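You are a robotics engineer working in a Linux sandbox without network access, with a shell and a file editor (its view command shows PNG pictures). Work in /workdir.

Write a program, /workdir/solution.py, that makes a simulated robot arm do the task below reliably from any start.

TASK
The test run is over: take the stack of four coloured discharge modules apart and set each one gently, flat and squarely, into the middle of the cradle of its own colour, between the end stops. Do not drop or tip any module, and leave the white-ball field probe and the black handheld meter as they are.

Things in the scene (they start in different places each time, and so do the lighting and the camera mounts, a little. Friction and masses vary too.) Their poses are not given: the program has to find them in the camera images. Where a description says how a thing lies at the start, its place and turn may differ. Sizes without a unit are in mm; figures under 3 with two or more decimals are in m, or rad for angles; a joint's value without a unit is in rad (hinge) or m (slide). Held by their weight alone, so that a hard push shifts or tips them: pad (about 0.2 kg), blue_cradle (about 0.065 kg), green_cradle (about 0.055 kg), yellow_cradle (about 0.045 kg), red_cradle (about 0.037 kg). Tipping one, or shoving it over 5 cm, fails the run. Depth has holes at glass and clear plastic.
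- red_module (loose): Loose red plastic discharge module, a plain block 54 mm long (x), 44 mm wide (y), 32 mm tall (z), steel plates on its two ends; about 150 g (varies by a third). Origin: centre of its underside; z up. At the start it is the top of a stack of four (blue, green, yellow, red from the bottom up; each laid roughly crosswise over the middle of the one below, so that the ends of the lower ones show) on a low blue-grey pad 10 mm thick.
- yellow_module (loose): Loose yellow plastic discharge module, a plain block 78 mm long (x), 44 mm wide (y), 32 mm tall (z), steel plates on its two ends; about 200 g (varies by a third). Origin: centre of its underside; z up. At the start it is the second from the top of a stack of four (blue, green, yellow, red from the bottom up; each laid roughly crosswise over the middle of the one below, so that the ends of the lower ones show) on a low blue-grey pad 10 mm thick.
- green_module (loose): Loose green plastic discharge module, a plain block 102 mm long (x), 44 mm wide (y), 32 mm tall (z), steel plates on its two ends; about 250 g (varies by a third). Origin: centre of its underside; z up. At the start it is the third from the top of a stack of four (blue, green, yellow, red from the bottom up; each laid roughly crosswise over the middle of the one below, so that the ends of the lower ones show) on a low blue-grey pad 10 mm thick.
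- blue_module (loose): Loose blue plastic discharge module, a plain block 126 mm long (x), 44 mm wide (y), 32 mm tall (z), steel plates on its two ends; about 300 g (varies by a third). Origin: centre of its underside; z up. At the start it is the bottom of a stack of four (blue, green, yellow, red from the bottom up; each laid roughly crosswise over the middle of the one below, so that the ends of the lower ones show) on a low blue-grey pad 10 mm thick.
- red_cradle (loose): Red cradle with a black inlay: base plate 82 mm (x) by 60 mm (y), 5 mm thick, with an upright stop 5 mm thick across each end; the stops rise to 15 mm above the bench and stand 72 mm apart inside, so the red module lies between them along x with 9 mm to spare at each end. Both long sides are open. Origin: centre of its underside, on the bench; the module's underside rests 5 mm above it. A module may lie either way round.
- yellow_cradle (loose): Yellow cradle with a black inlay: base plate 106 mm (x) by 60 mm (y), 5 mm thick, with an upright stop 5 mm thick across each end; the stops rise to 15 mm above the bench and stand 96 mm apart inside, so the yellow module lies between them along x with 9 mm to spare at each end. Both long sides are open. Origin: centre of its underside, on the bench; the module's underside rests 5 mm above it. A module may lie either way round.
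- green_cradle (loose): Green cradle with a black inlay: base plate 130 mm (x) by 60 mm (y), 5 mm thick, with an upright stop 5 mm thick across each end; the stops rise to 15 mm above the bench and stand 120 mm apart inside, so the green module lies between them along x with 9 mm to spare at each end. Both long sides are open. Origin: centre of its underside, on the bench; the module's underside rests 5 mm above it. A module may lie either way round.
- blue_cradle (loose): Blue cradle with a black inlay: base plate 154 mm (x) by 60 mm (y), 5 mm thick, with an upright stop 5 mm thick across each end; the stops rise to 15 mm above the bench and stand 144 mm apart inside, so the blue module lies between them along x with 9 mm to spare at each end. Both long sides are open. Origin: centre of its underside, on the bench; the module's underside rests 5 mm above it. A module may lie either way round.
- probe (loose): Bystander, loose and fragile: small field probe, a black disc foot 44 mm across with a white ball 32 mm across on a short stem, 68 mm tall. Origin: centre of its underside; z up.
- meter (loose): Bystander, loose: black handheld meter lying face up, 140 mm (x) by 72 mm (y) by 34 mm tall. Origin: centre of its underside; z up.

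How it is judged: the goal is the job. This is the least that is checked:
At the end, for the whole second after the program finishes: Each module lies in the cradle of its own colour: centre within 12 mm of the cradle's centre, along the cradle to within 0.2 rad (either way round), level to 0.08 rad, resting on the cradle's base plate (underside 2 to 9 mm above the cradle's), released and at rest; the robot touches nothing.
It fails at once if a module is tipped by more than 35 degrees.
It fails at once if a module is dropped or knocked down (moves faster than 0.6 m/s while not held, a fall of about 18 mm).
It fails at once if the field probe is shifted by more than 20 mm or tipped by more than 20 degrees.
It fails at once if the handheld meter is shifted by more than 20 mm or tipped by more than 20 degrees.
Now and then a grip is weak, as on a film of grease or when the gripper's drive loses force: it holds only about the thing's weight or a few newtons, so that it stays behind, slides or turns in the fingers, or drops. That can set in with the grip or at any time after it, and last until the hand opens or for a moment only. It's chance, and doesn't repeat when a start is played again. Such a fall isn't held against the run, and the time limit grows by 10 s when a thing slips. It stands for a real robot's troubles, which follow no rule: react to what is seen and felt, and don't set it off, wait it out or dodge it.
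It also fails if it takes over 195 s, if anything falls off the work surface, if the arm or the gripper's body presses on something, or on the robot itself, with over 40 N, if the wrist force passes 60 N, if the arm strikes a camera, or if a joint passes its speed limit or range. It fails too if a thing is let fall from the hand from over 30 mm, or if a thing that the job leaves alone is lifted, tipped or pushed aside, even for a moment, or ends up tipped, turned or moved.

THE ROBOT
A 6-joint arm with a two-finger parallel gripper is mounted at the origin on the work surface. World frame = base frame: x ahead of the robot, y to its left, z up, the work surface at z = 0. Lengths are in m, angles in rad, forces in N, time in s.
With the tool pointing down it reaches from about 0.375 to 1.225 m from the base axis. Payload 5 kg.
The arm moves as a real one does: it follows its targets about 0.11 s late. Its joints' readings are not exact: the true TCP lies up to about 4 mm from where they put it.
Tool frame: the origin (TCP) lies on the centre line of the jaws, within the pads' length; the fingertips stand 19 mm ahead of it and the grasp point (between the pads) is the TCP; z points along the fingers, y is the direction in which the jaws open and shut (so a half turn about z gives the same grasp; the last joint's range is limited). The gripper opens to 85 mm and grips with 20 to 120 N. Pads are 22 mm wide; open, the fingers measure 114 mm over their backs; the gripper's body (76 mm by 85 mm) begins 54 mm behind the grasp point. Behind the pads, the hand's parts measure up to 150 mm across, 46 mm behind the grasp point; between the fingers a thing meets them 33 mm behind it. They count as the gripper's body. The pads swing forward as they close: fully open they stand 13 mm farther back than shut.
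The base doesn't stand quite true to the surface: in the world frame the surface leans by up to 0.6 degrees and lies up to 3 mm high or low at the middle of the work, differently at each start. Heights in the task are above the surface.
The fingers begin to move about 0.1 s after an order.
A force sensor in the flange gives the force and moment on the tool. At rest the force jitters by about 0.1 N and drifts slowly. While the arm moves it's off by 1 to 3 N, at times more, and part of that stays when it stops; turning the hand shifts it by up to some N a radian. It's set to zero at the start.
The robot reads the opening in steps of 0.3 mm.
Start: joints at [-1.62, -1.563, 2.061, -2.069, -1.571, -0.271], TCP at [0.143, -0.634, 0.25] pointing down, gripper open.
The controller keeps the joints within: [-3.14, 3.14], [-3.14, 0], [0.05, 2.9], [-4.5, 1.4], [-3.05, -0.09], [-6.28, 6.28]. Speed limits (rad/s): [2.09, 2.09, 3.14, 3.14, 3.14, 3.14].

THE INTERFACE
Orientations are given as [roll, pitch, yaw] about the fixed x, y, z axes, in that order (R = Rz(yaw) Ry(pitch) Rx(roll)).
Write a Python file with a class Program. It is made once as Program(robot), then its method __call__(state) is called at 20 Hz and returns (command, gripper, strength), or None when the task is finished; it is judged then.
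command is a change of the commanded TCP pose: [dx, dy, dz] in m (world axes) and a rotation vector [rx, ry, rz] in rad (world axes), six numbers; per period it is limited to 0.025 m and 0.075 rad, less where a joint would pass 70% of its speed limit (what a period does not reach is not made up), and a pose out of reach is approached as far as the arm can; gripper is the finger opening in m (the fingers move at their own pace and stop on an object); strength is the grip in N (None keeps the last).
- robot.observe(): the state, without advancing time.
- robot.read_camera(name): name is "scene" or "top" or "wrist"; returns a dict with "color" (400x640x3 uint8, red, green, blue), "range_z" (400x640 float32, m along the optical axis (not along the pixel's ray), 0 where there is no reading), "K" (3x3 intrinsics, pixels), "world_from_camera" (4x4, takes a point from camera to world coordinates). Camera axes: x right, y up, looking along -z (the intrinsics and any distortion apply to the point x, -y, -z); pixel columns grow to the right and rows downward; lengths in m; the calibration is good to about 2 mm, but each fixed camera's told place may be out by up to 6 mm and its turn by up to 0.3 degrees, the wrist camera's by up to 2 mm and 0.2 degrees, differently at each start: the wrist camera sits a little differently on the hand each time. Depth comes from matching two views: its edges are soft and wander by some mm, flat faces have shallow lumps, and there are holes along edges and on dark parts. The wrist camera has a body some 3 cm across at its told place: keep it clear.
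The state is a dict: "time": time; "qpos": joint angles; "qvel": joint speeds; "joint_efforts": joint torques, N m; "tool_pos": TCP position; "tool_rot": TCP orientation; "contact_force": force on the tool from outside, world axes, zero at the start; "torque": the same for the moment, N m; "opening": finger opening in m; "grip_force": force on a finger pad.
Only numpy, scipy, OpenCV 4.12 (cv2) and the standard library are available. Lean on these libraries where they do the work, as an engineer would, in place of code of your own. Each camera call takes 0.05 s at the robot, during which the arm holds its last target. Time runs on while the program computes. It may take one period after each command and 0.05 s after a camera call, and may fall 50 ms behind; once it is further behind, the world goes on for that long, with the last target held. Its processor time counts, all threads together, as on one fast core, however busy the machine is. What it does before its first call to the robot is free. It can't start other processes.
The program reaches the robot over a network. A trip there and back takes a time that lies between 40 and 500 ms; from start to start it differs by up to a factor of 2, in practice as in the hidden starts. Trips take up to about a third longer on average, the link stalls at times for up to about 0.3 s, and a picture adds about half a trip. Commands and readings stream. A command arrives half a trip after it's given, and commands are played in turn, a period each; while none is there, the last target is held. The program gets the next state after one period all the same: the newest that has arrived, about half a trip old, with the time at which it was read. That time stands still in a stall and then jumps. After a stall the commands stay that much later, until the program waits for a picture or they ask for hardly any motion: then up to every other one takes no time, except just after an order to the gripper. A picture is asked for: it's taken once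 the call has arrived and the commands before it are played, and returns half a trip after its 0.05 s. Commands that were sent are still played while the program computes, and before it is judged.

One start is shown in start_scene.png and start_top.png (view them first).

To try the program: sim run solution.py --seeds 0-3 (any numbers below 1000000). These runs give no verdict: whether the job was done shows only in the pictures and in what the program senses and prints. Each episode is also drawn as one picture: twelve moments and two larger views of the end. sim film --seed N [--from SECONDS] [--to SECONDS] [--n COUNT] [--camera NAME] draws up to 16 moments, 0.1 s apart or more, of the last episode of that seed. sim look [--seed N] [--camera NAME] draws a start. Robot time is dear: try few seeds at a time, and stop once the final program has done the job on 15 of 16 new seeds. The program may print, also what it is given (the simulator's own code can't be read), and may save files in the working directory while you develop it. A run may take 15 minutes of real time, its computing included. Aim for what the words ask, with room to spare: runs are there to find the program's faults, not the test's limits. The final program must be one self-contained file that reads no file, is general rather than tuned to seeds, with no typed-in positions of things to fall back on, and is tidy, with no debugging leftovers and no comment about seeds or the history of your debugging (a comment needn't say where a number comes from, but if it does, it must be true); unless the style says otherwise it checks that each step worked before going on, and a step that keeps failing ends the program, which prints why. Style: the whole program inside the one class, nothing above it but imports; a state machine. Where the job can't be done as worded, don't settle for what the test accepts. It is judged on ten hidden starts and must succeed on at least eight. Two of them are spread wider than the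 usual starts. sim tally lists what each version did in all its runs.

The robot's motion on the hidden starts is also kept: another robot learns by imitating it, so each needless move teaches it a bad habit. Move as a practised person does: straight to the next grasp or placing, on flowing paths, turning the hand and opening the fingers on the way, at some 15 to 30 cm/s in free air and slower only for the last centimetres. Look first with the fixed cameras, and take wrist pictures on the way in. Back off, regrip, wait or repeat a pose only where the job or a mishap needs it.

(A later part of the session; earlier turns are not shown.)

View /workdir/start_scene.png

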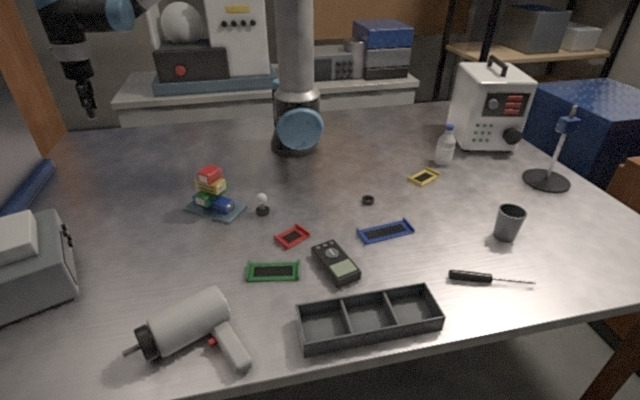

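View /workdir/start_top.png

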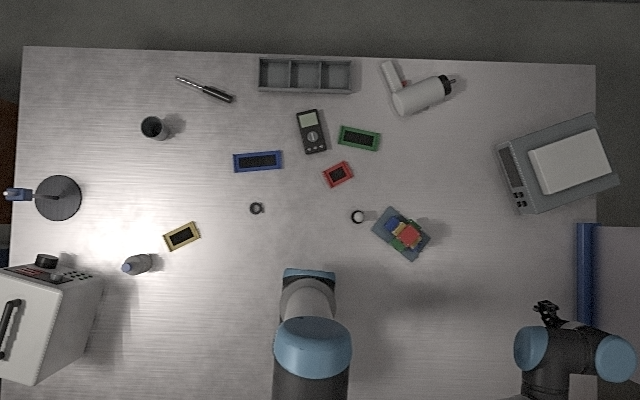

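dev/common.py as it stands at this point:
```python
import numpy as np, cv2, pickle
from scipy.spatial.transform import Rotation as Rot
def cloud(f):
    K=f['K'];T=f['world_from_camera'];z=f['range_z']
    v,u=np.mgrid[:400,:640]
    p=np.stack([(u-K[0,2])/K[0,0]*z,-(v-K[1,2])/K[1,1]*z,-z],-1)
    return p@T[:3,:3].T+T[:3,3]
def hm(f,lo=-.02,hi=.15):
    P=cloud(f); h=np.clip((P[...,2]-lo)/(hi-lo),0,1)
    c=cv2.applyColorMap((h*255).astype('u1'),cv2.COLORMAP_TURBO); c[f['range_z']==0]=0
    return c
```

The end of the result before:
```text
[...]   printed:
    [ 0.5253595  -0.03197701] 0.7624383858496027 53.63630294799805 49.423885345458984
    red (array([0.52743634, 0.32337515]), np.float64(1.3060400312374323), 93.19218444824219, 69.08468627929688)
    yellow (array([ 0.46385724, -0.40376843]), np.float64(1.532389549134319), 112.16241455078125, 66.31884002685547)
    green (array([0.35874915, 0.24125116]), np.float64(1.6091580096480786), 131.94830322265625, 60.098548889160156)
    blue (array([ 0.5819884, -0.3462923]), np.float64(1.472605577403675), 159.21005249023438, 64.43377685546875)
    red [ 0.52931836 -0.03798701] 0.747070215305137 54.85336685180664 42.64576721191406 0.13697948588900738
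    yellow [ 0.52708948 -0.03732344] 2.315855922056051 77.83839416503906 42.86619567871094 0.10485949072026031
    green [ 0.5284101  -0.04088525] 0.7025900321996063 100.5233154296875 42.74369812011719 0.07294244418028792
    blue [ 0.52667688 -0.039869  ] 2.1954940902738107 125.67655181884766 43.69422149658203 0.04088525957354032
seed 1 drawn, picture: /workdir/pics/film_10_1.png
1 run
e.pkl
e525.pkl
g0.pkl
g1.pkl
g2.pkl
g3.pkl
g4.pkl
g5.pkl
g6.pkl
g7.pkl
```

```bash
cd /workdir/dev; cat > v4.py <<'E'
from common import *
log,pics=pickle.load(open('../data/e525.pkl','rb'))
D={p[0]:p for p in pics}
C=['red','yellow','green','blue']
cv2.imwrite('../pics/a.png',np.vstack([np.hstack([D[t+'_'+c][1]['color'][...,::-1] for t in('view','aim','rel')]) for c in C]))
def h(t,c,i):
    z={'view':.138-.032*i,'aim':.157,'rel':.037}[t]
    return hm(D[t+'_'+c][1],z-.015,z+.015)
cv2.imwrite('../pics/b.png',np.vstack([np.hstack([h(t,c,i) for t in('view','aim','rel')]) for i,c in enumerate(C)]))
np.set_printoptions(precision=4,suppress=True,linewidth=200)
for p in pics: print(p[0],round(p[2]['time'],2),p[2]['tool_pos']-p[3],p[2]['tool_rot'],round(p[4],4),p[2]['opening'],round(p[2]['grip_force'],1),p[2]['contact_force'])
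for s,p,y,g in log:
    if 5.5<s['time']<16.5: print('%.2f z %.4f cmd %.4f g %.3f op %.4f gf %.1f'%(s['time'],s['tool_pos'][2],p[2],g,s['opening'],s['grip_force']),s['contact_force'].round(1))
E
python3 v4.py
```

View /workdir/pics/a.png

View /workdir/pics/b.png

```text
top 0.17 [-0. -0.  0.] [ 3.1416 -0.0001 -1.349 ] -1.349 0.085408 0.0 [-0.04    0.2385 -0.0852]
view_red 5.09 [-0.0002 -0.0004  0.    ] [ 3.1415 -0.0001 -2.3768] -2.3792 0.075072 0.0 [-7.2282 -0.866   0.3941]
grip_red 7.36 [ 0.0002 -0.0001  0.0002] [-3.1412  0.0001 -2.3945] -2.3945 0.043248 41.4 [-6.9555 -0.5925  3.3802]
aim_red 10.4 [-0.0001 -0.0005 -0.0001] [ 3.1413 -0.0002 -1.8362] -1.8356 0.043248 40.8 [-2.8493 -1.1501 -1.6187]
low_red 11.78 [-0.0001 -0.     -0.0001] [ 3.1413 -0.0002 -1.8356] -1.8356 0.043248 40.8 [-3.0354 -1.3901 -1.4586]
rel_red 16.57 [-0.  0.  0.] [ 3.1416 -0.0001 -1.8356] -1.8356 0.062016 0.0 [-2.8617 -1.4545  0.4508]
after_red 17.67 [ 0.0003  0.0001 -0.001 ] [-3.1407  0.0005 -1.8355] -1.8356 0.062016 0.0 [-3.3722 -1.2423  0.1989]
view_yellow 20.18 [ 0.      0.0004 -0.    ] [ 3.1416 -0.0001 -0.8254] -0.8237 0.075072 0.0 [2.3143 3.2102 0.0185]
grip_yellow 22.43 [ 0.0002 -0.0001  0.0002] [-3.1414 -0.0006 -0.8257] -0.8257 0.043248 42.4 [2.9707 2.9578 3.1437]
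aim_yellow 25.25 [ 0.      0.0006 -0.0002] [ 3.1413  0.0002 -1.6081] -1.6092 0.043248 41.8 [-1.3109 -0.3921 -1.9452]
low_yellow 26.6 [-0.0001  0.0002 -0.0002] [ 3.1413  0.0002 -1.6092] -1.6092 0.043248 41.8 [-1.7699 -0.394  -1.9591]
rel_yellow 31.09 [-0. -0.  0.] [ 3.1416 -0.0001 -1.6092] -1.6092 0.062016 0.0 [-1.5254 -0.6921  0.6158]
after_yellow 32.19 [ 0.0002 -0.0003 -0.0008] [-3.141  -0.001  -1.6092] -1.6092 0.062016 0.0 [-1.6645 -0.9388  0.3691]
view_green 34.72 [-0.0001 -0.0006  0.    ] [ 3.1415 -0.0001 -2.3949] -2.3965 0.075072 0.0 [-7.0249 -1.0989 -0.2258]
grip_green 36.98 [ 0.0003 -0.0001  0.0002] [-3.1411  0.0002 -2.439 ] -2.439 0.043248 41.5 [-6.7869 -0.7299  3.7822]
aim_green 40.39 [-0.     -0.0004 -0.0002] [ 3.141  -0.0002 -1.5335] -1.5324 0.043248 41.1 [-1.0348 -0.4601 -2.5151]
low_green 41.78 [-0.0002 -0.     -0.0002] [ 3.1411 -0.0002 -1.5324] -1.5324 0.043248 41.1 [-1.7285 -0.3124 -1.8435]
rel_green 46.21 [-0. -0.  0.] [ 3.1416 -0.0001 -1.5324] -1.5324 0.062016 0.0 [-1.126  -1.2467  0.1518]
after_green 47.32 [ 0.0003  0.0001 -0.0007] [-3.1406  0.     -1.5324] -1.5324 0.062016 0.0 [-1.1383 -0.2966  0.584 ]
view_blue 49.6 [-0.0003  0.0004  0.0001] [ 3.1415 -0.0001 -0.8697] -0.8682 0.075072 0.0 [1.831  3.2704 0.0997]
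grip_blue 51.85 [ 0.0003 -0.0001  0.0002] [-3.1413 -0.0006 -0.9461] -0.9461 0.043248 41.8 [2.7352 2.7093 4.292 ]
aim_blue 54.67 [-0.0002  0.0006 -0.0002] [ 3.1412  0.0002 -1.6673] -1.669 0.043248 41.0 [-2.0042 -0.9346 -2.1321]
low_blue 56.03 [-0.0001  0.0001 -0.0002] [ 3.1412  0.0002 -1.669 ] -1.669 0.043248 41.0 [-1.9738 -0.7211 -1.7494]
rel_blue 60.91 [-0.  0. -0.] [ 3.1416 -0.0001 -1.669 ] -1.669 0.062016 0.0 [-1.9064 -1.5363  0.2376]
after_blue 62.0 [ 0.0003 -0.0002 -0.001 ] [-3.1408 -0.0008 -1.6689] -1.669 0.062016 0.0 [-1.596  -1.1039  0.2709]
5.54 z 0.1766 cmd 0.1600 g 0.075 op 0.0751 gf 0.0 [-5.6 -0.9 -0.3]
5.59 z 0.1712 cmd 0.1565 g 0.075 op 0.0751 gf 0.0 [-6.7 -0.2 -1.6]
5.64 z 0.1681 cmd 0.1526 g 0.075 op 0.0751 gf 0.0 [-6.5 -0.6 -0.7]
5.69 z 0.1663 cmd 0.1485 g 0.075 op 0.0751 gf 0.0 [-7.2 -1.   0.2]
5.75 z 0.1639 cmd 0.1444 g 0.075 op 0.0751 gf 0.0 [-6.8  0.4  0.5]
5.79 z 0.1618 cmd 0.1405 g 0.075 op 0.0751 gf 0.0 [-7.1 -0.7  0.4]
5.83 z 0.1593 cmd 0.1369 g 0.075 op 0.0751 gf 0.0 [-6.9 -0.8  0.9]
5.87 z 0.1571 cmd 0.1340 g 0.075 op 0.0751 gf 0.0 [-6.5 -0.6  0.8]
5.92 z 0.1527 cmd 0.1318 g 0.075 op 0.0751 gf 0.0 [-7.8 -0.1 -0.3]
5.97 z 0.1494 cmd 0.1304 g 0.075 op 0.0751 gf 0.0 [-8.3 -0.7  0.1]
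6.04 z 0.1435 cmd 0.1300 g 0.075 op 0.0751 gf 0.0 [-6.8 -1.3  0.9]
6.09 z 0.1398 cmd 0.1300 g 0.000 op 0.0751 gf 0.0 [-6.8 -0.1  0.3]
6.14 z 0.1365 cmd 0.1300 g 0.000 op 0.0751 gf 0.0 [-7.  -0.2  0.2]
6.19 z 0.1339 cmd 0.1300 g 0.000 op 0.0751 gf 0.0 [-7.1  0.  -0.1]
6.24 z 0.1320 cmd 0.1300 g 0.000 op 0.0751 gf 0.0 [-7.2 -0.3  0.4]
6.28 z 0.1311 cmd 0.1300 g 0.000 op 0.0751 gf 0.0 [-7.3 -0.6  0.4]
6.33 z 0.1303 cmd 0.1300 g 0.000 op 0.0745 gf 0.0 [-7.6 -0.1 -0.2]
6.38 z 0.1301 cmd 0.1300 g 0.000 op 0.0680 gf 0.0 [-7.5 -0.5 -0. ]
6.42 z 0.1300 cmd 0.1300 g 0.000 op 0.0623 gf 0.0 [-7.  -0.3  0.6]
6.49 z 0.1300 cmd 0.1300 g 0.000 op 0.0522 gf 0.0 [-7.5 -0.6  0.1]
6.54 z 0.1300 cmd 0.1300 g 0.000 op 0.0446 gf 2.9 [-11.8   4.1   6.1]
6.58 z 0.1302 cmd 0.1300 g 0.000 op 0.0432 gf 41.4 [-7.7 -0.2  2.8]
6.64 z 0.1302 cmd 0.1300 g 0.000 op 0.0432 gf 41.4 [-7.  -0.5  3.2]
6.68 z 0.1302 cmd 0.1300 g 0.000 op 0.0432 gf 41.4 [-6.9 -0.4  2.9]
6.73 z 0.1302 cmd 0.1300 g 0.000 op 0.0432 gf 41.4 [-7.1 -0.4  3.3]
6.79 z 0.1302 cmd 0.1300 g 0.000 op 0.0432 gf 41.4 [-6.4 -0.4  3.2]
6.83 z 0.1302 cmd 0.1300 g 0.000 op 0.0432 gf 41.4 [-6.9 -0.6  3.1]
6.89 z 0.1302 cmd 0.1300 g 0.000 op 0.0432 gf 41.4 [-7.1 -0.6  3.3]
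6.95 z 0.1302 cmd 0.1300 g 0.000 op 0.0432 gf 41.4 [-6.7 -0.2  2.9]
7.00 z 0.1302 cmd 0.1300 g 0.000 op 0.0432 gf 41.4 [-6.9 -0.3  3.1]
7.02 z 0.1302 cmd 0.1300 g 0.000 op 0.0432 gf 41.4 [-6.6 -0.3  3.4]
7.09 z 0.1302 cmd 0.1327 g 0.000 op 0.0432 gf 41.4 [-6.7 -0.5  3.2]
7.39 z 0.1302 cmd 0.1400 g 0.000 op 0.0432 gf 41.4 [-6.9 -0.5  3.1]
7.46 z 0.1302 cmd 0.1500 g 0.000 op 0.0432 gf 41.4 [-6.7 -0.6  3.5]
7.51 z 0.1302 cmd 0.1600 g 0.000 op 0.0432 gf 41.4 [-6.7 -0.8  2.5]
7.56 z 0.1306 cmd 0.1673 g 0.000 op 0.0432 gf 40.8 [-7.2 -0.8 -2.3]
7.61 z 0.1326 cmd 0.1700 g 0.000 op 0.0432 gf 40.8 [-7.6 -0.5 -4. ]
7.63 z 0.1345 cmd 0.1700 g 0.000 op 0.0432 gf 40.8 [-7.2 -0.7 -3.6]
7.71 z 0.1441 cmd 0.1699 g 0.000 op 0.0432 gf 40.8 [-6.8 -0.8 -3. ]
7.76 z 0.1526 cmd 0.1698 g 0.000 op 0.0432 gf 40.8 [-6.8 -2.7 -0. ]
7.81 z 0.1604 cmd 0.1697 g 0.000 op 0.0432 gf 40.8 [-7.4 -0.1  0.8]
7.85 z 0.1651 cmd 0.1695 g 0.000 op 0.0432 gf 40.9 [-7.8  0.1 -0.1]
7.91 z 0.1684 cmd 0.1693 g 0.000 op 0.0432 gf 40.9 [-6.9 -1.4 -0.7]
7.96 z 0.1694 cmd 0.1690 g 0.000 op 0.0432 gf 40.9 [-6.6 -1.3 -1.5]
8.00 z 0.1696 cmd 0.1688 g 0.000 op 0.0432 gf 40.9 [-7.1 -1.1 -1. ]
8.06 z 0.1697 cmd 0.1684 g 0.000 op 0.0432 gf 40.9 [-7.9 -0.2 -1.3]
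8.11 z 0.1695 cmd 0.1681 g 0.000 op 0.0432 gf 40.9 [-6.9 -1.4 -1.4]
8.15 z 0.1694 cmd 0.1677 g 0.000 op 0.0432 gf 40.9 [-6.4 -2.2 -1.3]
8.21 z 0.1691 cmd 0.1673 g 0.000 op 0.0432 gf 40.9 [-7.  -0.6 -2.8]
8.26 z 0.1688 cmd 0.1668 g 0.000 op 0.0432 gf 40.8 [-7.3 -2.1 -1.7]
8.31 z 0.1686 cmd 0.1664 g 0.000 op 0.0432 gf 40.8 [-7.7 -0.7 -0.9]
8.33 z 0.1684 cmd 0.1659 g 0.000 op 0.0432 gf 40.8 [-7.3 -2.  -1.4]
8.41 z 0.1679 cmd 0.1654 g 0.000 op 0.0432 gf 40.8 [-5.6 -1.9 -0.9]
8.46 z 0.1675 cmd 0.1648 g 0.000 op 0.0432 gf 40.8 [-6.4 -1.6 -2. ]
8.51 z 0.1671 cmd 0.1643 g 0.000 op 0.0432 gf 40.8 [-6.2 -2.1 -1.8]
8.56 z 0.1667 cmd 0.1637 g 0.000 op 0.0432 gf 40.8 [-6.8 -1.3 -2.1]
8.61 z 0.1662 cmd 0.1631 g 0.000 op 0.0432 gf 40.8 [-6.4 -0.4 -2.6]
8.65 z 0.1658 cmd 0.1625 g 0.000 op 0.0432 gf 40.8 [-6.8 -1.5 -1.8]
8.71 z 0.1652 cmd 0.1619 g 0.000 op 0.0432 gf 40.8 [-6.  -2.3 -2.2]
8.76 z 0.1647 cmd 0.1613 g 0.000 op 0.0432 gf 40.8 [-4.8 -2.  -1.8]
8.81 z 0.1641 cmd 0.1606 g 0.000 op 0.0432 gf 40.8 [-4.9 -2.3 -1.7]
8.86 z 0.1635 cmd 0.1600 g 0.000 op 0.0432 gf 40.8 [-6.  -3.3 -0.9]
8.90 z 0.1630 cmd 0.1594 g 0.000 op 0.0432 gf 40.8 [-6.7 -2.7 -3.2]
8.96 z 0.1623 cmd 0.1587 g 0.000 op 0.0432 gf 40.8 [-6.6 -1.6 -1.7]
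9.01 z 0.1617 cmd 0.1581 g 0.000 op 0.0432 gf 40.8 [-6.4 -2.  -3.2]
9.06 z 0.1611 cmd 0.1575 g 0.000 op 0.0432 gf 40.8 [-3.8 -2.6 -2.6]
9.08 z 0.1608 cmd 0.1569 g 0.000 op 0.0432 gf 40.8 [-5.  -2.6 -1.9]
9.17 z 0.1598 cmd 0.1563 g 0.000 op 0.0432 gf 40.8 [-5.4 -1.8 -1.9]
9.21 z 0.1592 cmd 0.1557 g 0.000 op 0.0432 gf 40.8 [-4.6 -1.6 -0. ]
9.26 z 0.1586 cmd 0.1552 g 0.000 op 0.0432 gf 40.8 [-4.2 -1.1 -1. ]
9.30 z 0.1581 cmd 0.1546 g 0.000 op 0.0432 gf 40.8 [-3.7 -0.7 -1.3]
9.36 z 0.1574 cmd 0.1541 g 0.000 op 0.0432 gf 40.8 [-5.1 -2.9 -1.5]
9.42 z 0.1567 cmd 0.1536 g 0.000 op 0.0432 gf 40.8 [-5.  -0.8 -2.2]
9.46 z 0.1562 cmd 0.1532 g 0.000 op 0.0432 gf 40.8 [-5.  -0.4 -2.8]
9.51 z 0.1556 cmd 0.1527 g 0.000 op 0.0432 gf 40.8 [-4.9 -1.6 -2.1]
9.55 z 0.1552 cmd 0.1523 g 0.000 op 0.0432 gf 40.8 [-3.5 -0.4 -0.9]
9.60 z 0.1546 cmd 0.1519 g 0.000 op 0.0432 gf 40.8 [-4.6 -0.4 -0.8]
9.66 z 0.1540 cmd 0.1516 g 0.000 op 0.0432 gf 40.8 [-4.1 -2.5 -1.6]
9.71 z 0.1535 cmd 0.1512 g 0.000 op 0.0432 gf 40.8 [-3.5 -1.  -0.6]
9.76 z 0.1531 cmd 0.1510 g 0.000 op 0.0432 gf 40.8 [-3.5 -1.7 -0.7]
9.81 z 0.1526 cmd 0.1507 g 0.000 op 0.0432 gf 40.8 [-2.6 -2.3  0. ]
9.85 z 0.1523 cmd 0.1505 g 0.000 op 0.0432 gf 40.8 [-3.7 -1.6 -0.7]
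9.90 z 0.1519 cmd 0.1503 g 0.000 op 0.0432 gf 40.8 [-3.8 -1.7 -1.7]
9.97 z 0.1514 cmd 0.1502 g 0.000 op 0.0432 gf 40.8 [-4.  -1.3 -2.7]
10.01 z 0.1512 cmd 0.1501 g 0.000 op 0.0432 gf 40.8 [-3.  -1.  -1.4]
10.04 z 0.1510 cmd 0.1500 g 0.000 op 0.0432 gf 40.8 [-2.  -1.7 -1.1]
10.10 z 0.1507 cmd 0.1500 g 0.000 op 0.0432 gf 40.8 [-2.3 -1.1 -1.8]
10.14 z 0.1505 cmd 0.1485 g 0.000 op 0.0432 gf 40.8 [-2.3 -2.  -0.8]
10.46 z 0.1499 cmd 0.1440 g 0.000 op 0.0432 gf 40.8 [-3.1 -1.3 -1.4]
10.49 z 0.1499 cmd 0.1368 g 0.000 op 0.0432 gf 40.8 [-3.2 -1.6 -1.6]
10.55 z 0.1499 cmd 0.1275 g 0.000 op 0.0432 gf 40.8 [-2.7 -1.5 -1.3]
10.61 z 0.1495 cmd 0.1166 g 0.000 op 0.0432 gf 40.8 [-2.9 -1.1 -1. ]
10.66 z 0.1481 cmd 0.1050 g 0.000 op 0.0432 gf 40.8 [-3.3 -1.1 -0.3]
10.71 z 0.1457 cmd 0.0934 g 0.000 op 0.0432 gf 40.8 [-3.5 -0.9  0.3]
10.76 z 0.1419 cmd 0.0825 g 0.000 op 0.0432 gf 40.8 [-4.3  0.4 -0.2]
10.79 z 0.1379 cmd 0.0732 g 0.000 op 0.0432 gf 40.8 [-4.   0.9  0.5]
10.87 z 0.1253 cmd 0.0660 g 0.000 op 0.0432 gf 40.8 [-5.2 -0.3  0.1]
10.89 z 0.1203 cmd 0.0615 g 0.000 op 0.0432 gf 40.8 [-3.7 -0.2 -0.9]
10.95 z 0.1075 cmd 0.0600 g 0.000 op 0.0432 gf 40.8 [-2.5  0.3  0.8]
11.01 z 0.0945 cmd 0.0600 g 0.000 op 0.0432 gf 40.8 [-4.  -1.8 -1.9]
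11.07 z 0.0824 cmd 0.0600 g 0.000 op 0.0432 gf 40.8 [-4.8 -1.3 -1.1]
11.10 z 0.0764 cmd 0.0600 g 0.000 op 0.0432 gf 40.8 [-3.5 -1.9 -1.9]
11.16 z 0.0680 cmd 0.0600 g 0.000 op 0.0432 gf 40.8 [-2.7 -2.1 -3.8]
11.20 z 0.0642 cmd 0.0600 g 0.000 op 0.0432 gf 40.8 [-3.2 -1.6 -2.2]
11.26 z 0.0612 cmd 0.0600 g 0.000 op 0.0432 gf 40.8 [-2.8 -1.3 -1.9]
11.31 z 0.0603 cmd 0.0600 g 0.000 op 0.0432 gf 40.8 [-3.3 -1.  -1.6]
11.36 z 0.0600 cmd 0.0600 g 0.000 op 0.0432 gf 40.8 [-2.9 -1.  -1.1]
11.41 z 0.0599 cmd 0.0600 g 0.000 op 0.0432 gf 40.8 [-2.9 -1.2 -1.7]
11.45 z 0.0599 cmd 0.0600 g 0.000 op 0.0432 gf 40.8 [-2.9 -1.2 -1.3]
11.52 z 0.0599 cmd 0.0597 g 0.000 op 0.0432 gf 40.8 [-2.9 -1.3 -1. ]
11.83 z 0.0599 cmd 0.0589 g 0.000 op 0.0432 gf 40.8 [-3.1 -1.1 -1.3]
11.87 z 0.0599 cmd 0.0575 g 0.000 op 0.0432 gf 40.8 [-3.  -1.  -1.4]
11.91 z 0.0599 cmd 0.0557 g 0.000 op 0.0432 gf 40.8 [-3.  -1.1 -1.2]
11.96 z 0.0599 cmd 0.0535 g 0.000 op 0.0432 gf 40.8 [-3.1 -1.2 -0.9]
12.03 z 0.0596 cmd 0.0511 g 0.000 op 0.0432 gf 40.8 [-2.6 -1.4 -0.8]
12.08 z 0.0590 cmd 0.0485 g 0.000 op 0.0432 gf 40.8 [-2.7 -1.4 -1.4]
12.13 z 0.0579 cmd 0.0459 g 0.000 op 0.0432 gf 40.8 [-3.3 -1.2 -1.2]
12.18 z 0.0564 cmd 0.0435 g 0.000 op 0.0432 gf 40.8 [-3.2 -1.1 -0.7]
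12.23 z 0.0545 cmd 0.0413 g 0.000 op 0.0432 gf 40.8 [-3.5 -0.4 -0.7]
12.28 z 0.0524 cmd 0.0395 g 0.000 op 0.0432 gf 40.8 [-3.  -1.2 -1.2]
12.32 z 0.0505 cmd 0.0381 g 0.000 op 0.0432 gf 40.8 [-2.5 -1.5 -1.2]
12.37 z 0.0485 cmd 0.0373 g 0.000 op 0.0432 gf 40.8 [-3.4 -1.5 -1.4]
12.43 z 0.0453 cmd 0.0370 g 0.000 op 0.0432 gf 40.8 [-3.2 -1.9 -0.7]
12.47 z 0.0433 cmd 0.0370 g 0.000 op 0.0432 gf 40.8 [-3.5 -1.2 -1.1]
12.53 z 0.0413 cmd 0.0370 g 0.000 op 0.0432 gf 40.8 [-3.4 -1.2 -0.7]
12.58 z 0.0393 cmd 0.0370 g 0.000 op 0.0432 gf 40.8 [-2.9 -0.6 -1.6]
12.62 z 0.0383 cmd 0.0370 g 0.000 op 0.0432 gf 40.8 [-3.1 -0.9 -1.2]
12.68 z 0.0374 cmd 0.0370 g 0.000 op 0.0432 gf 40.8 [-3.2 -1.1 -0.9]
12.72 z 0.0371 cmd 0.0370 g 0.000 op 0.0432 gf 40.8 [-3.4 -1.2 -1. ]
12.78 z 0.0369 cmd 0.0370 g 0.000 op 0.0432 gf 40.8 [-3.3 -0.9 -1. ]
12.82 z 0.0369 cmd 0.0370 g 0.000 op 0.0432 gf 40.8 [-3.1 -0.9 -0.9]
12.88 z 0.0369 cmd 0.0370 g 0.000 op 0.0432 gf 40.8 [-3.1 -1.1 -0.9]
12.93 z 0.0369 cmd 0.0370 g 0.000 op 0.0432 gf 40.8 [-3.5 -0.8 -1. ]
12.97 z 0.0369 cmd 0.0368 g 0.000 op 0.0432 gf 40.8 [-3.1 -1.3 -1.2]
13.03 z 0.0369 cmd 0.0366 g 0.000 op 0.0432 gf 40.8 [-3.2 -0.8 -0.9]
13.08 z 0.0369 cmd 0.0364 g 0.000 op 0.0432 gf 40.8 [-3.4 -1.  -0.8]
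13.12 z 0.0369 cmd 0.0362 g 0.000 op 0.0432 gf 40.8 [-3.1 -0.8 -0.7]
13.18 z 0.0369 cmd 0.0360 g 0.000 op 0.0432 gf 40.8 [-3.3 -0.9 -0.9]
13.22 z 0.0368 cmd 0.0358 g 0.000 op 0.0432 gf 40.8 [-3.3 -1.1 -1. ]
13.28 z 0.0366 cmd 0.0356 g 0.000 op 0.0432 gf 40.8 [-3.  -0.7 -0.8]
13.33 z 0.0365 cmd 0.0354 g 0.000 op 0.0432 gf 40.8 [-3.1 -0.8 -0.9]
13.38 z 0.0363 cmd 0.0352 g 0.000 op 0.0432 gf 40.8 [-3.2 -0.5 -0.8]
13.43 z 0.0361 cmd 0.0350 g 0.000 op 0.0432 gf 40.8 [-2.9 -1.1 -1.3]
13.48 z 0.0359 cmd 0.0348 g 0.000 op 0.0432 gf 40.8 [-3.3 -1.4 -0.9]
13.53 z 0.0357 cmd 0.0346 g 0.000 op 0.0432 gf 40.8 [-3.1 -0.9 -0.6]
13.57 z 0.0355 cmd 0.0344 g 0.000 op 0.0432 gf 40.8 [-3.  -1.1 -0.7]
13.63 z 0.0353 cmd 0.0342 g 0.000 op 0.0432 gf 40.8 [-3.3 -1.4 -1.2]
13.68 z 0.0351 cmd 0.0340 g 0.000 op 0.0432 gf 40.8 [-3.1 -1.2 -0.9]
13.72 z 0.0349 cmd 0.0338 g 0.000 op 0.0432 gf 40.8 [-3.1 -0.9 -1.3]
13.78 z 0.0347 cmd 0.0336 g 0.000 op 0.0432 gf 40.8 [-3.2 -1.  -1.1]
13.82 z 0.0345 cmd 0.0334 g 0.000 op 0.0432 gf 40.8 [-3.  -0.9 -1.6]
13.88 z 0.0343 cmd 0.0332 g 0.000 op 0.0432 gf 40.8 [-3.  -1.2 -1.1]
13.93 z 0.0341 cmd 0.0330 g 0.000 op 0.0432 gf 40.8 [-3.1 -0.7 -1.4]
13.97 z 0.0339 cmd 0.0328 g 0.000 op 0.0432 gf 40.8 [-2.6 -1.2 -1. ]
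14.03 z 0.0337 cmd 0.0326 g 0.000 op 0.0432 gf 40.8 [-3.  -0.7 -1.4]
14.08 z 0.0335 cmd 0.0324 g 0.000 op 0.0432 gf 40.8 [-2.9 -0.8 -1. ]
14.12 z 0.0333 cmd 0.0322 g 0.000 op 0.0432 gf 40.8 [-2.8 -0.8 -1.1]
14.18 z 0.0331 cmd 0.0320 g 0.000 op 0.0432 gf 40.8 [-2.4 -1.3 -0.6]
14.23 z 0.0329 cmd 0.0318 g 0.000 op 0.0432 gf 40.8 [-3.  -1.  -0.9]
14.28 z 0.0327 cmd 0.0316 g 0.000 op 0.0432 gf 40.8 [-3.1 -0.8 -0.9]
14.33 z 0.0325 cmd 0.0314 g 0.000 op 0.0432 gf 40.8 [-3.1 -1.5 -1.1]
14.38 z 0.0323 cmd 0.0312 g 0.000 op 0.0432 gf 40.8 [-3.5 -1.3 -1. ]
14.43 z 0.0321 cmd 0.0310 g 0.000 op 0.0432 gf 40.8 [-3.2 -1.  -1.5]
14.48 z 0.0319 cmd 0.0308 g 0.000 op 0.0432 gf 40.8 [-3.6 -0.7 -1.5]
14.53 z 0.0317 cmd 0.0306 g 0.000 op 0.0432 gf 40.8 [-3.4 -1.1 -1.3]
14.57 z 0.0315 cmd 0.0304 g 0.000 op 0.0432 gf 40.8 [-3.3 -0.7 -1.2]
14.63 z 0.0313 cmd 0.0302 g 0.000 op 0.0432 gf 40.8 [-2.9 -1.5 -1.4]
14.68 z 0.0311 cmd 0.0300 g 0.000 op 0.0432 gf 40.8 [-3.2 -1.  -1.2]
14.73 z 0.0309 cmd 0.0298 g 0.000 op 0.0432 gf 40.8 [-3.4 -0.7 -1.2]
14.78 z 0.0307 cmd 0.0296 g 0.000 op 0.0432 gf 40.8 [-3.  -1.3 -1. ]
14.82 z 0.0305 cmd 0.0294 g 0.000 op 0.0432 gf 40.8 [-3.1 -1.5 -0.9]
14.88 z 0.0303 cmd 0.0292 g 0.000 op 0.0432 gf 40.8 [-2.9 -0.9 -1.1]
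14.93 z 0.0301 cmd 0.0290 g 0.000 op 0.0432 gf 40.8 [-3.5 -0.8 -1. ]
14.99 z 0.0299 cmd 0.0288 g 0.000 op 0.0432 gf 40.8 [-3.2 -0.8 -1. ]
15.02 z 0.0298 cmd 0.0286 g 0.000 op 0.0432 gf 40.8 [-3.3 -1.8 -1. ]
15.08 z 0.0295 cmd 0.0284 g 0.000 op 0.0432 gf 40.8 [-3.2 -1.5 -1. ]
15.13 z 0.0293 cmd 0.0282 g 0.000 op 0.0432 gf 40.8 [-3.2 -1.3 -0.9]
15.18 z 0.0291 cmd 0.0280 g 0.000 op 0.0432 gf 41.0 [-3.7 -1.9  0.5]
15.24 z 0.0290 cmd 0.0280 g 0.000 op 0.0432 gf 41.7 [-4.3 -1.5  5.7]
15.26 z 0.0290 cmd 0.0280 g 0.000 op 0.0432 gf 41.8 [-4.5 -1.6  6.5]
15.33 z 0.0289 cmd 0.0280 g 0.000 op 0.0432 gf 42.4 [-5.1 -1.9 11. ]
15.37 z 0.0289 cmd 0.0280 g 0.000 op 0.0432 gf 42.7 [-5.2 -2.3 13.9]
15.43 z 0.0289 cmd 0.0280 g 0.000 op 0.0432 gf 43.2 [-6.  -2.2 18.3]
15.47 z 0.0289 cmd 0.0280 g 0.000 op 0.0432 gf 43.3 [-6.2 -2.3 18.4]
15.53 z 0.0289 cmd 0.0280 g 0.000 op 0.0432 gf 43.3 [-6.2 -2.1 18.4]
15.53 z 0.0289 cmd 0.0280 g 0.000 op 0.0432 gf 43.3 [-6.2 -2.1 18.4]
15.63 z 0.0289 cmd 0.0280 g 0.000 op 0.0432 gf 43.3 [-6.1 -2.2 18.2]
15.68 z 0.0289 cmd 0.0280 g 0.000 op 0.0432 gf 43.3 [-6.2 -2.3 18.8]
15.73 z 0.0289 cmd 0.0280 g 0.062 op 0.0432 gf 43.3 [-6.  -2.  18.5]
15.77 z 0.0289 cmd 0.0280 g 0.062 op 0.0432 gf 43.3 [-5.9 -2.1 18.6]
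15.83 z 0.0289 cmd 0.0280 g 0.062 op 0.0432 gf 43.3 [-6.1 -2.1 18.7]
15.88 z 0.0289 cmd 0.0280 g 0.062 op 0.0432 gf 43.3 [-6.3 -2.2 18.6]
15.93 z 0.0289 cmd 0.0280 g 0.062 op 0.0432 gf 43.3 [-6.4 -1.9 18.2]
15.98 z 0.0288 cmd 0.0280 g 0.062 op 0.0446 gf 0.0 [-2.8 -1.2  0.7]
16.03 z 0.0283 cmd 0.0280 g 0.062 op 0.0517 gf 0.0 [-4.1 -1.6  0.1]
16.08 z 0.0281 cmd 0.0280 g 0.062 op 0.0590 gf 0.0 [-3.2 -1.7  0.2]
16.13 z 0.0280 cmd 0.0280 g 0.062 op 0.0620 gf 0.0 [-3.5 -1.3  0.4]
16.19 z 0.0280 cmd 0.0280 g 0.062 op 0.0620 gf 0.0 [-3.  -1.6  0.6]
16.23 z 0.0280 cmd 0.0280 g 0.062 op 0.0620 gf 0.0 [-3.3 -1.5  0.5]
16.28 z 0.0280 cmd 0.0280 g 0.062 op 0.0620 gf 0.0 [-3.2 -1.7  0.2]
16.33 z 0.0280 cmd 0.0292 g 0.062 op 0.0620 gf 0.0 [-3.1 -1.3  0.6]
```

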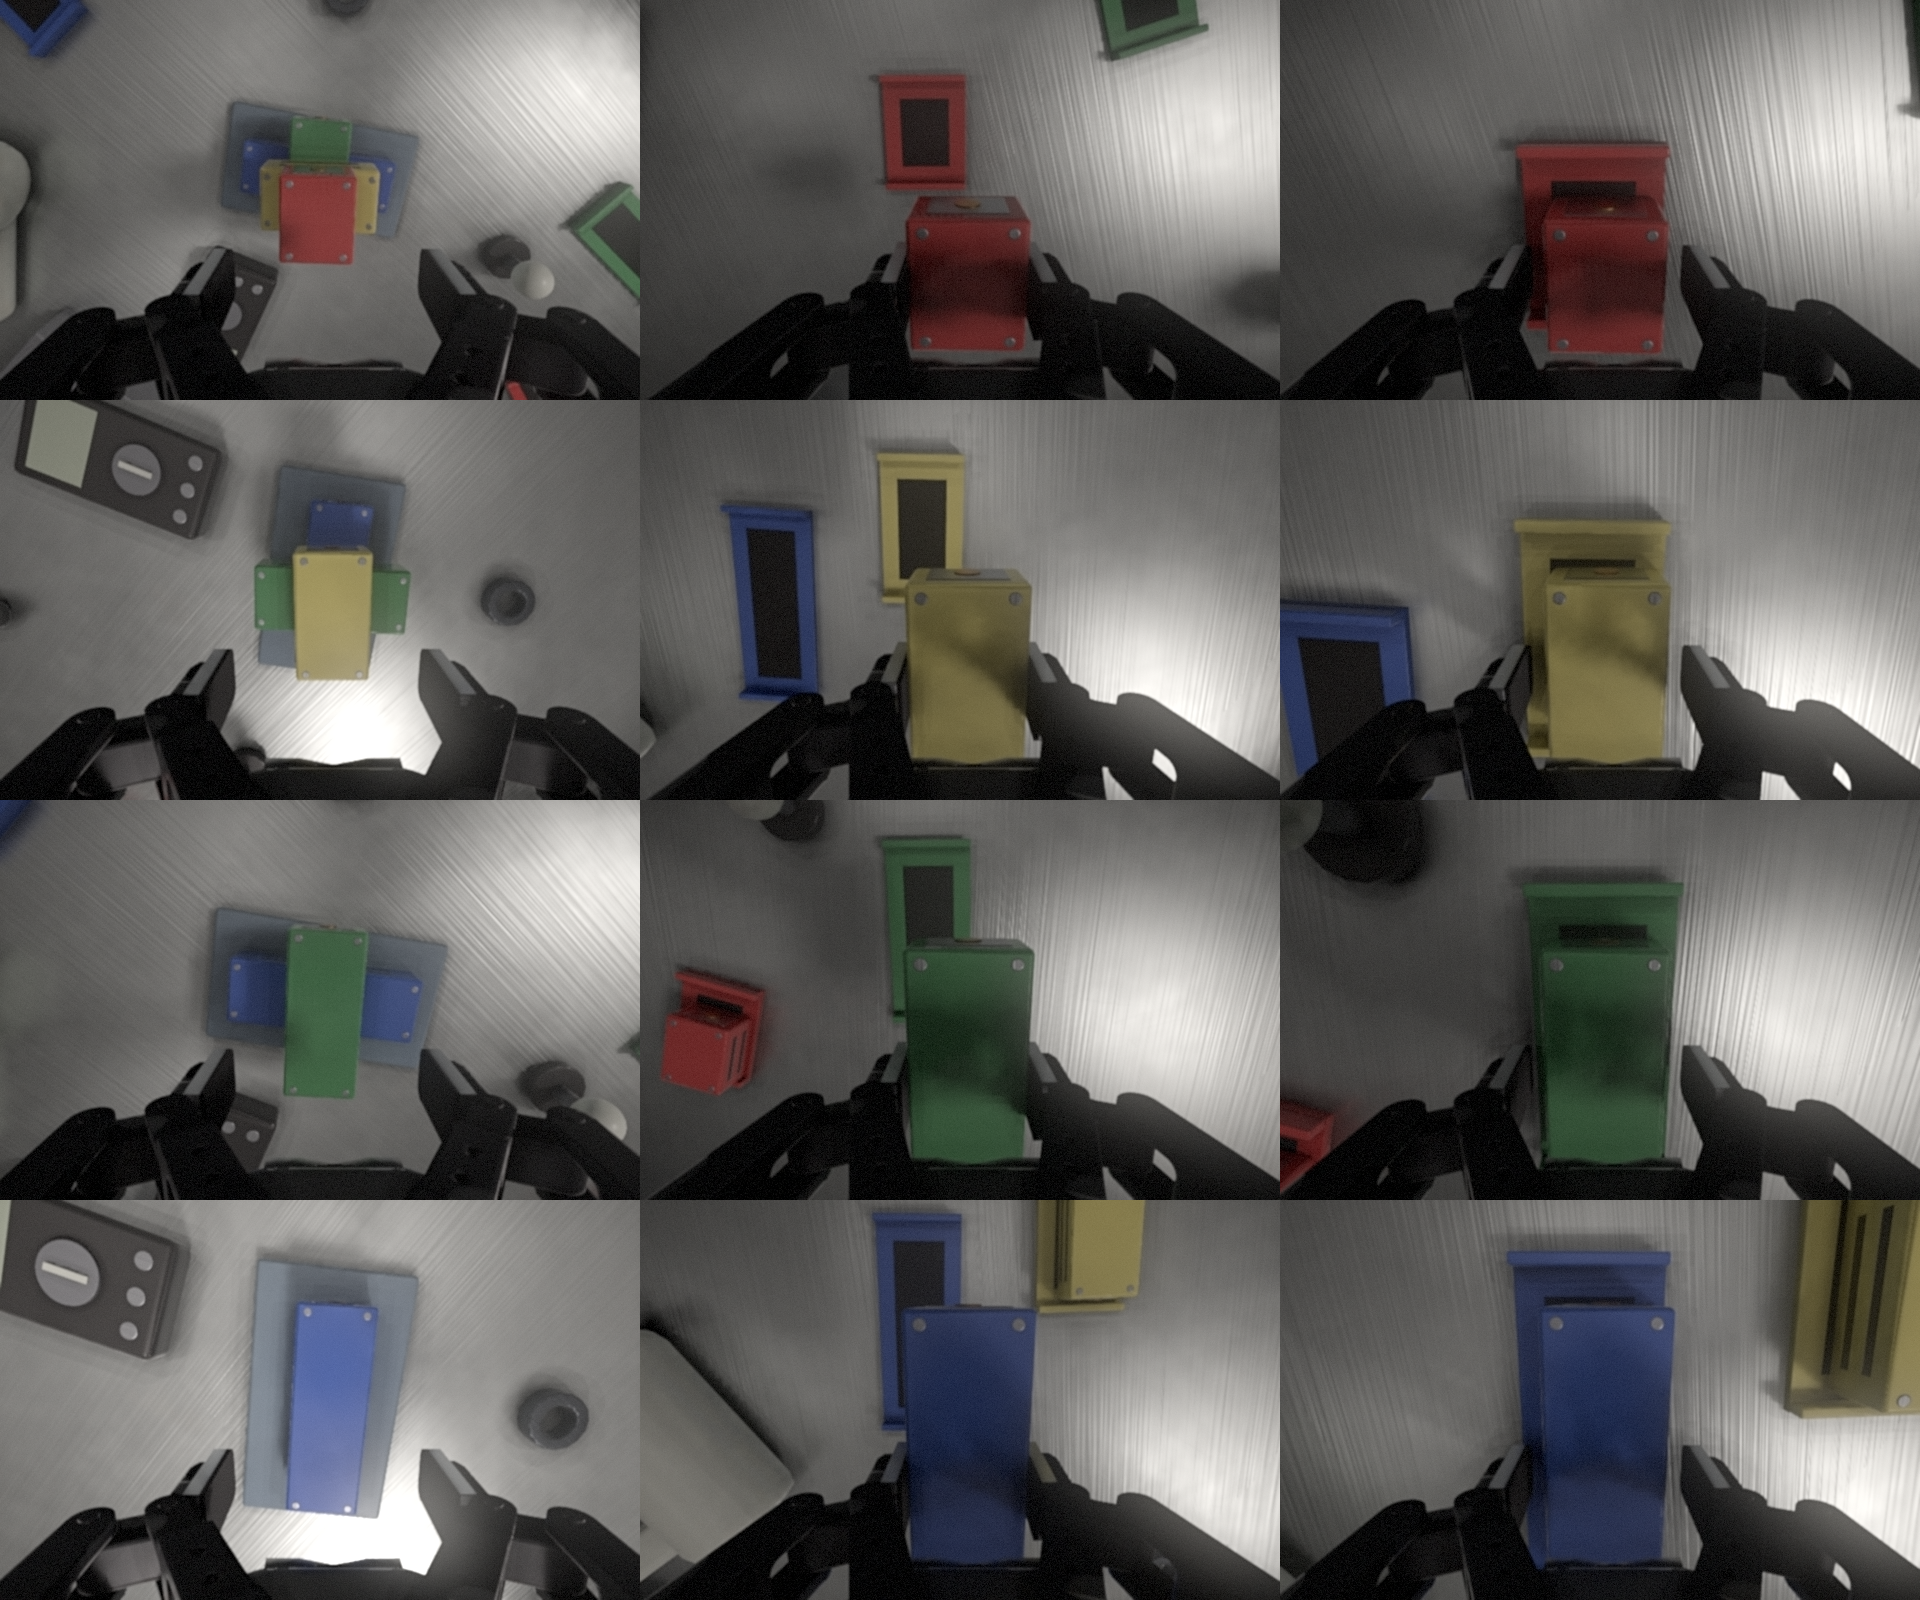

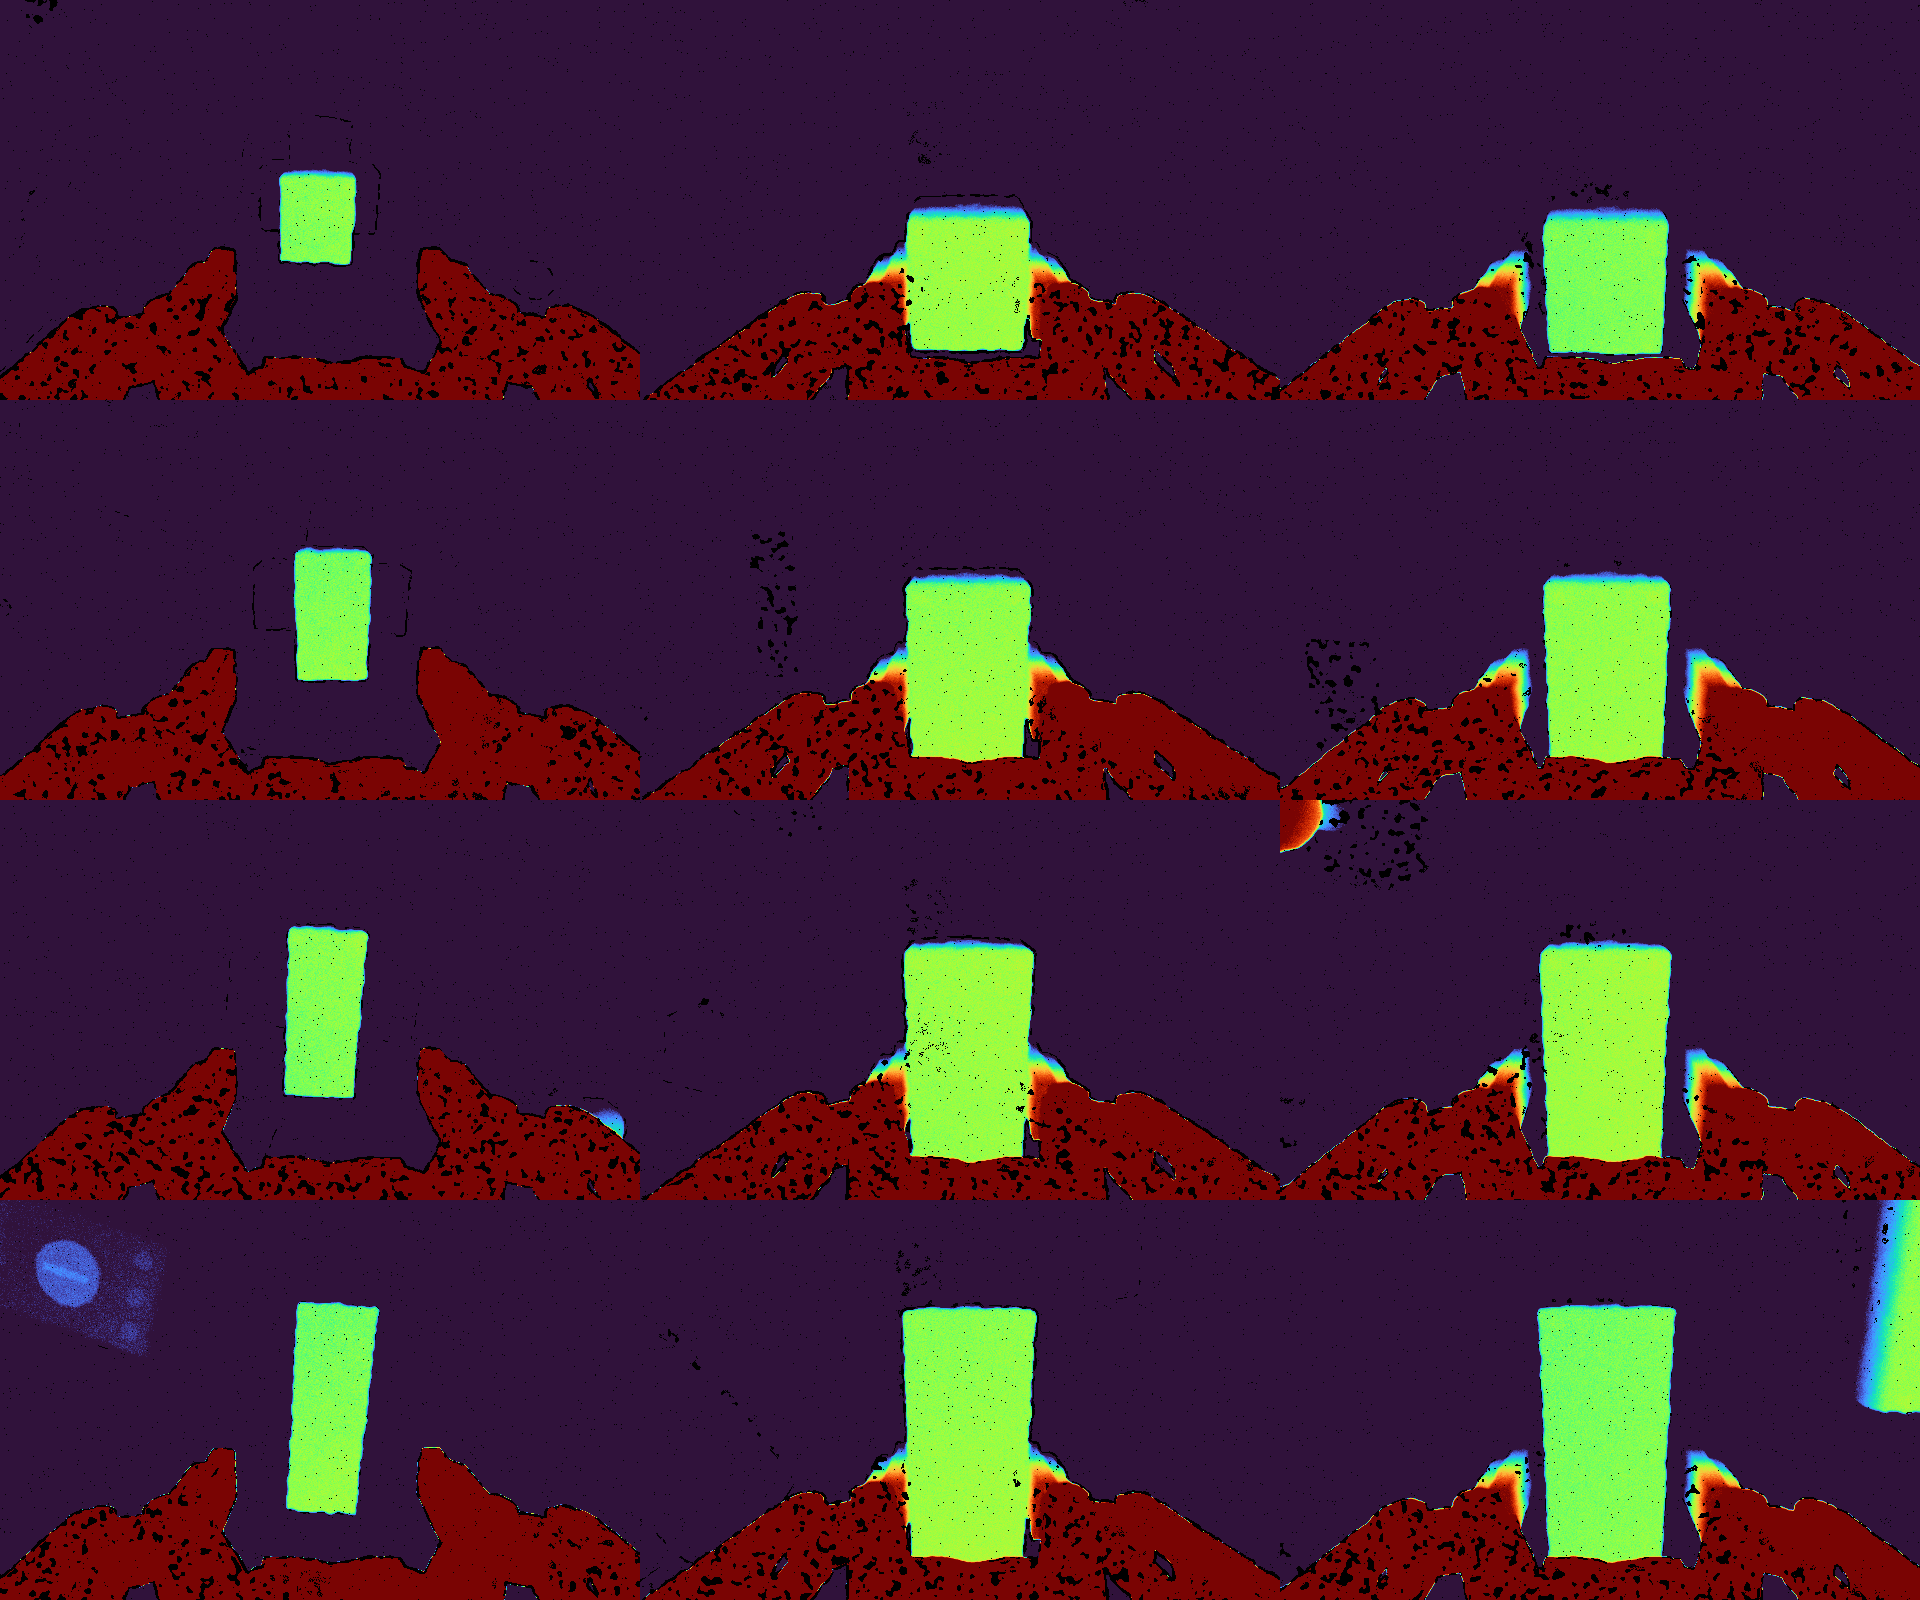

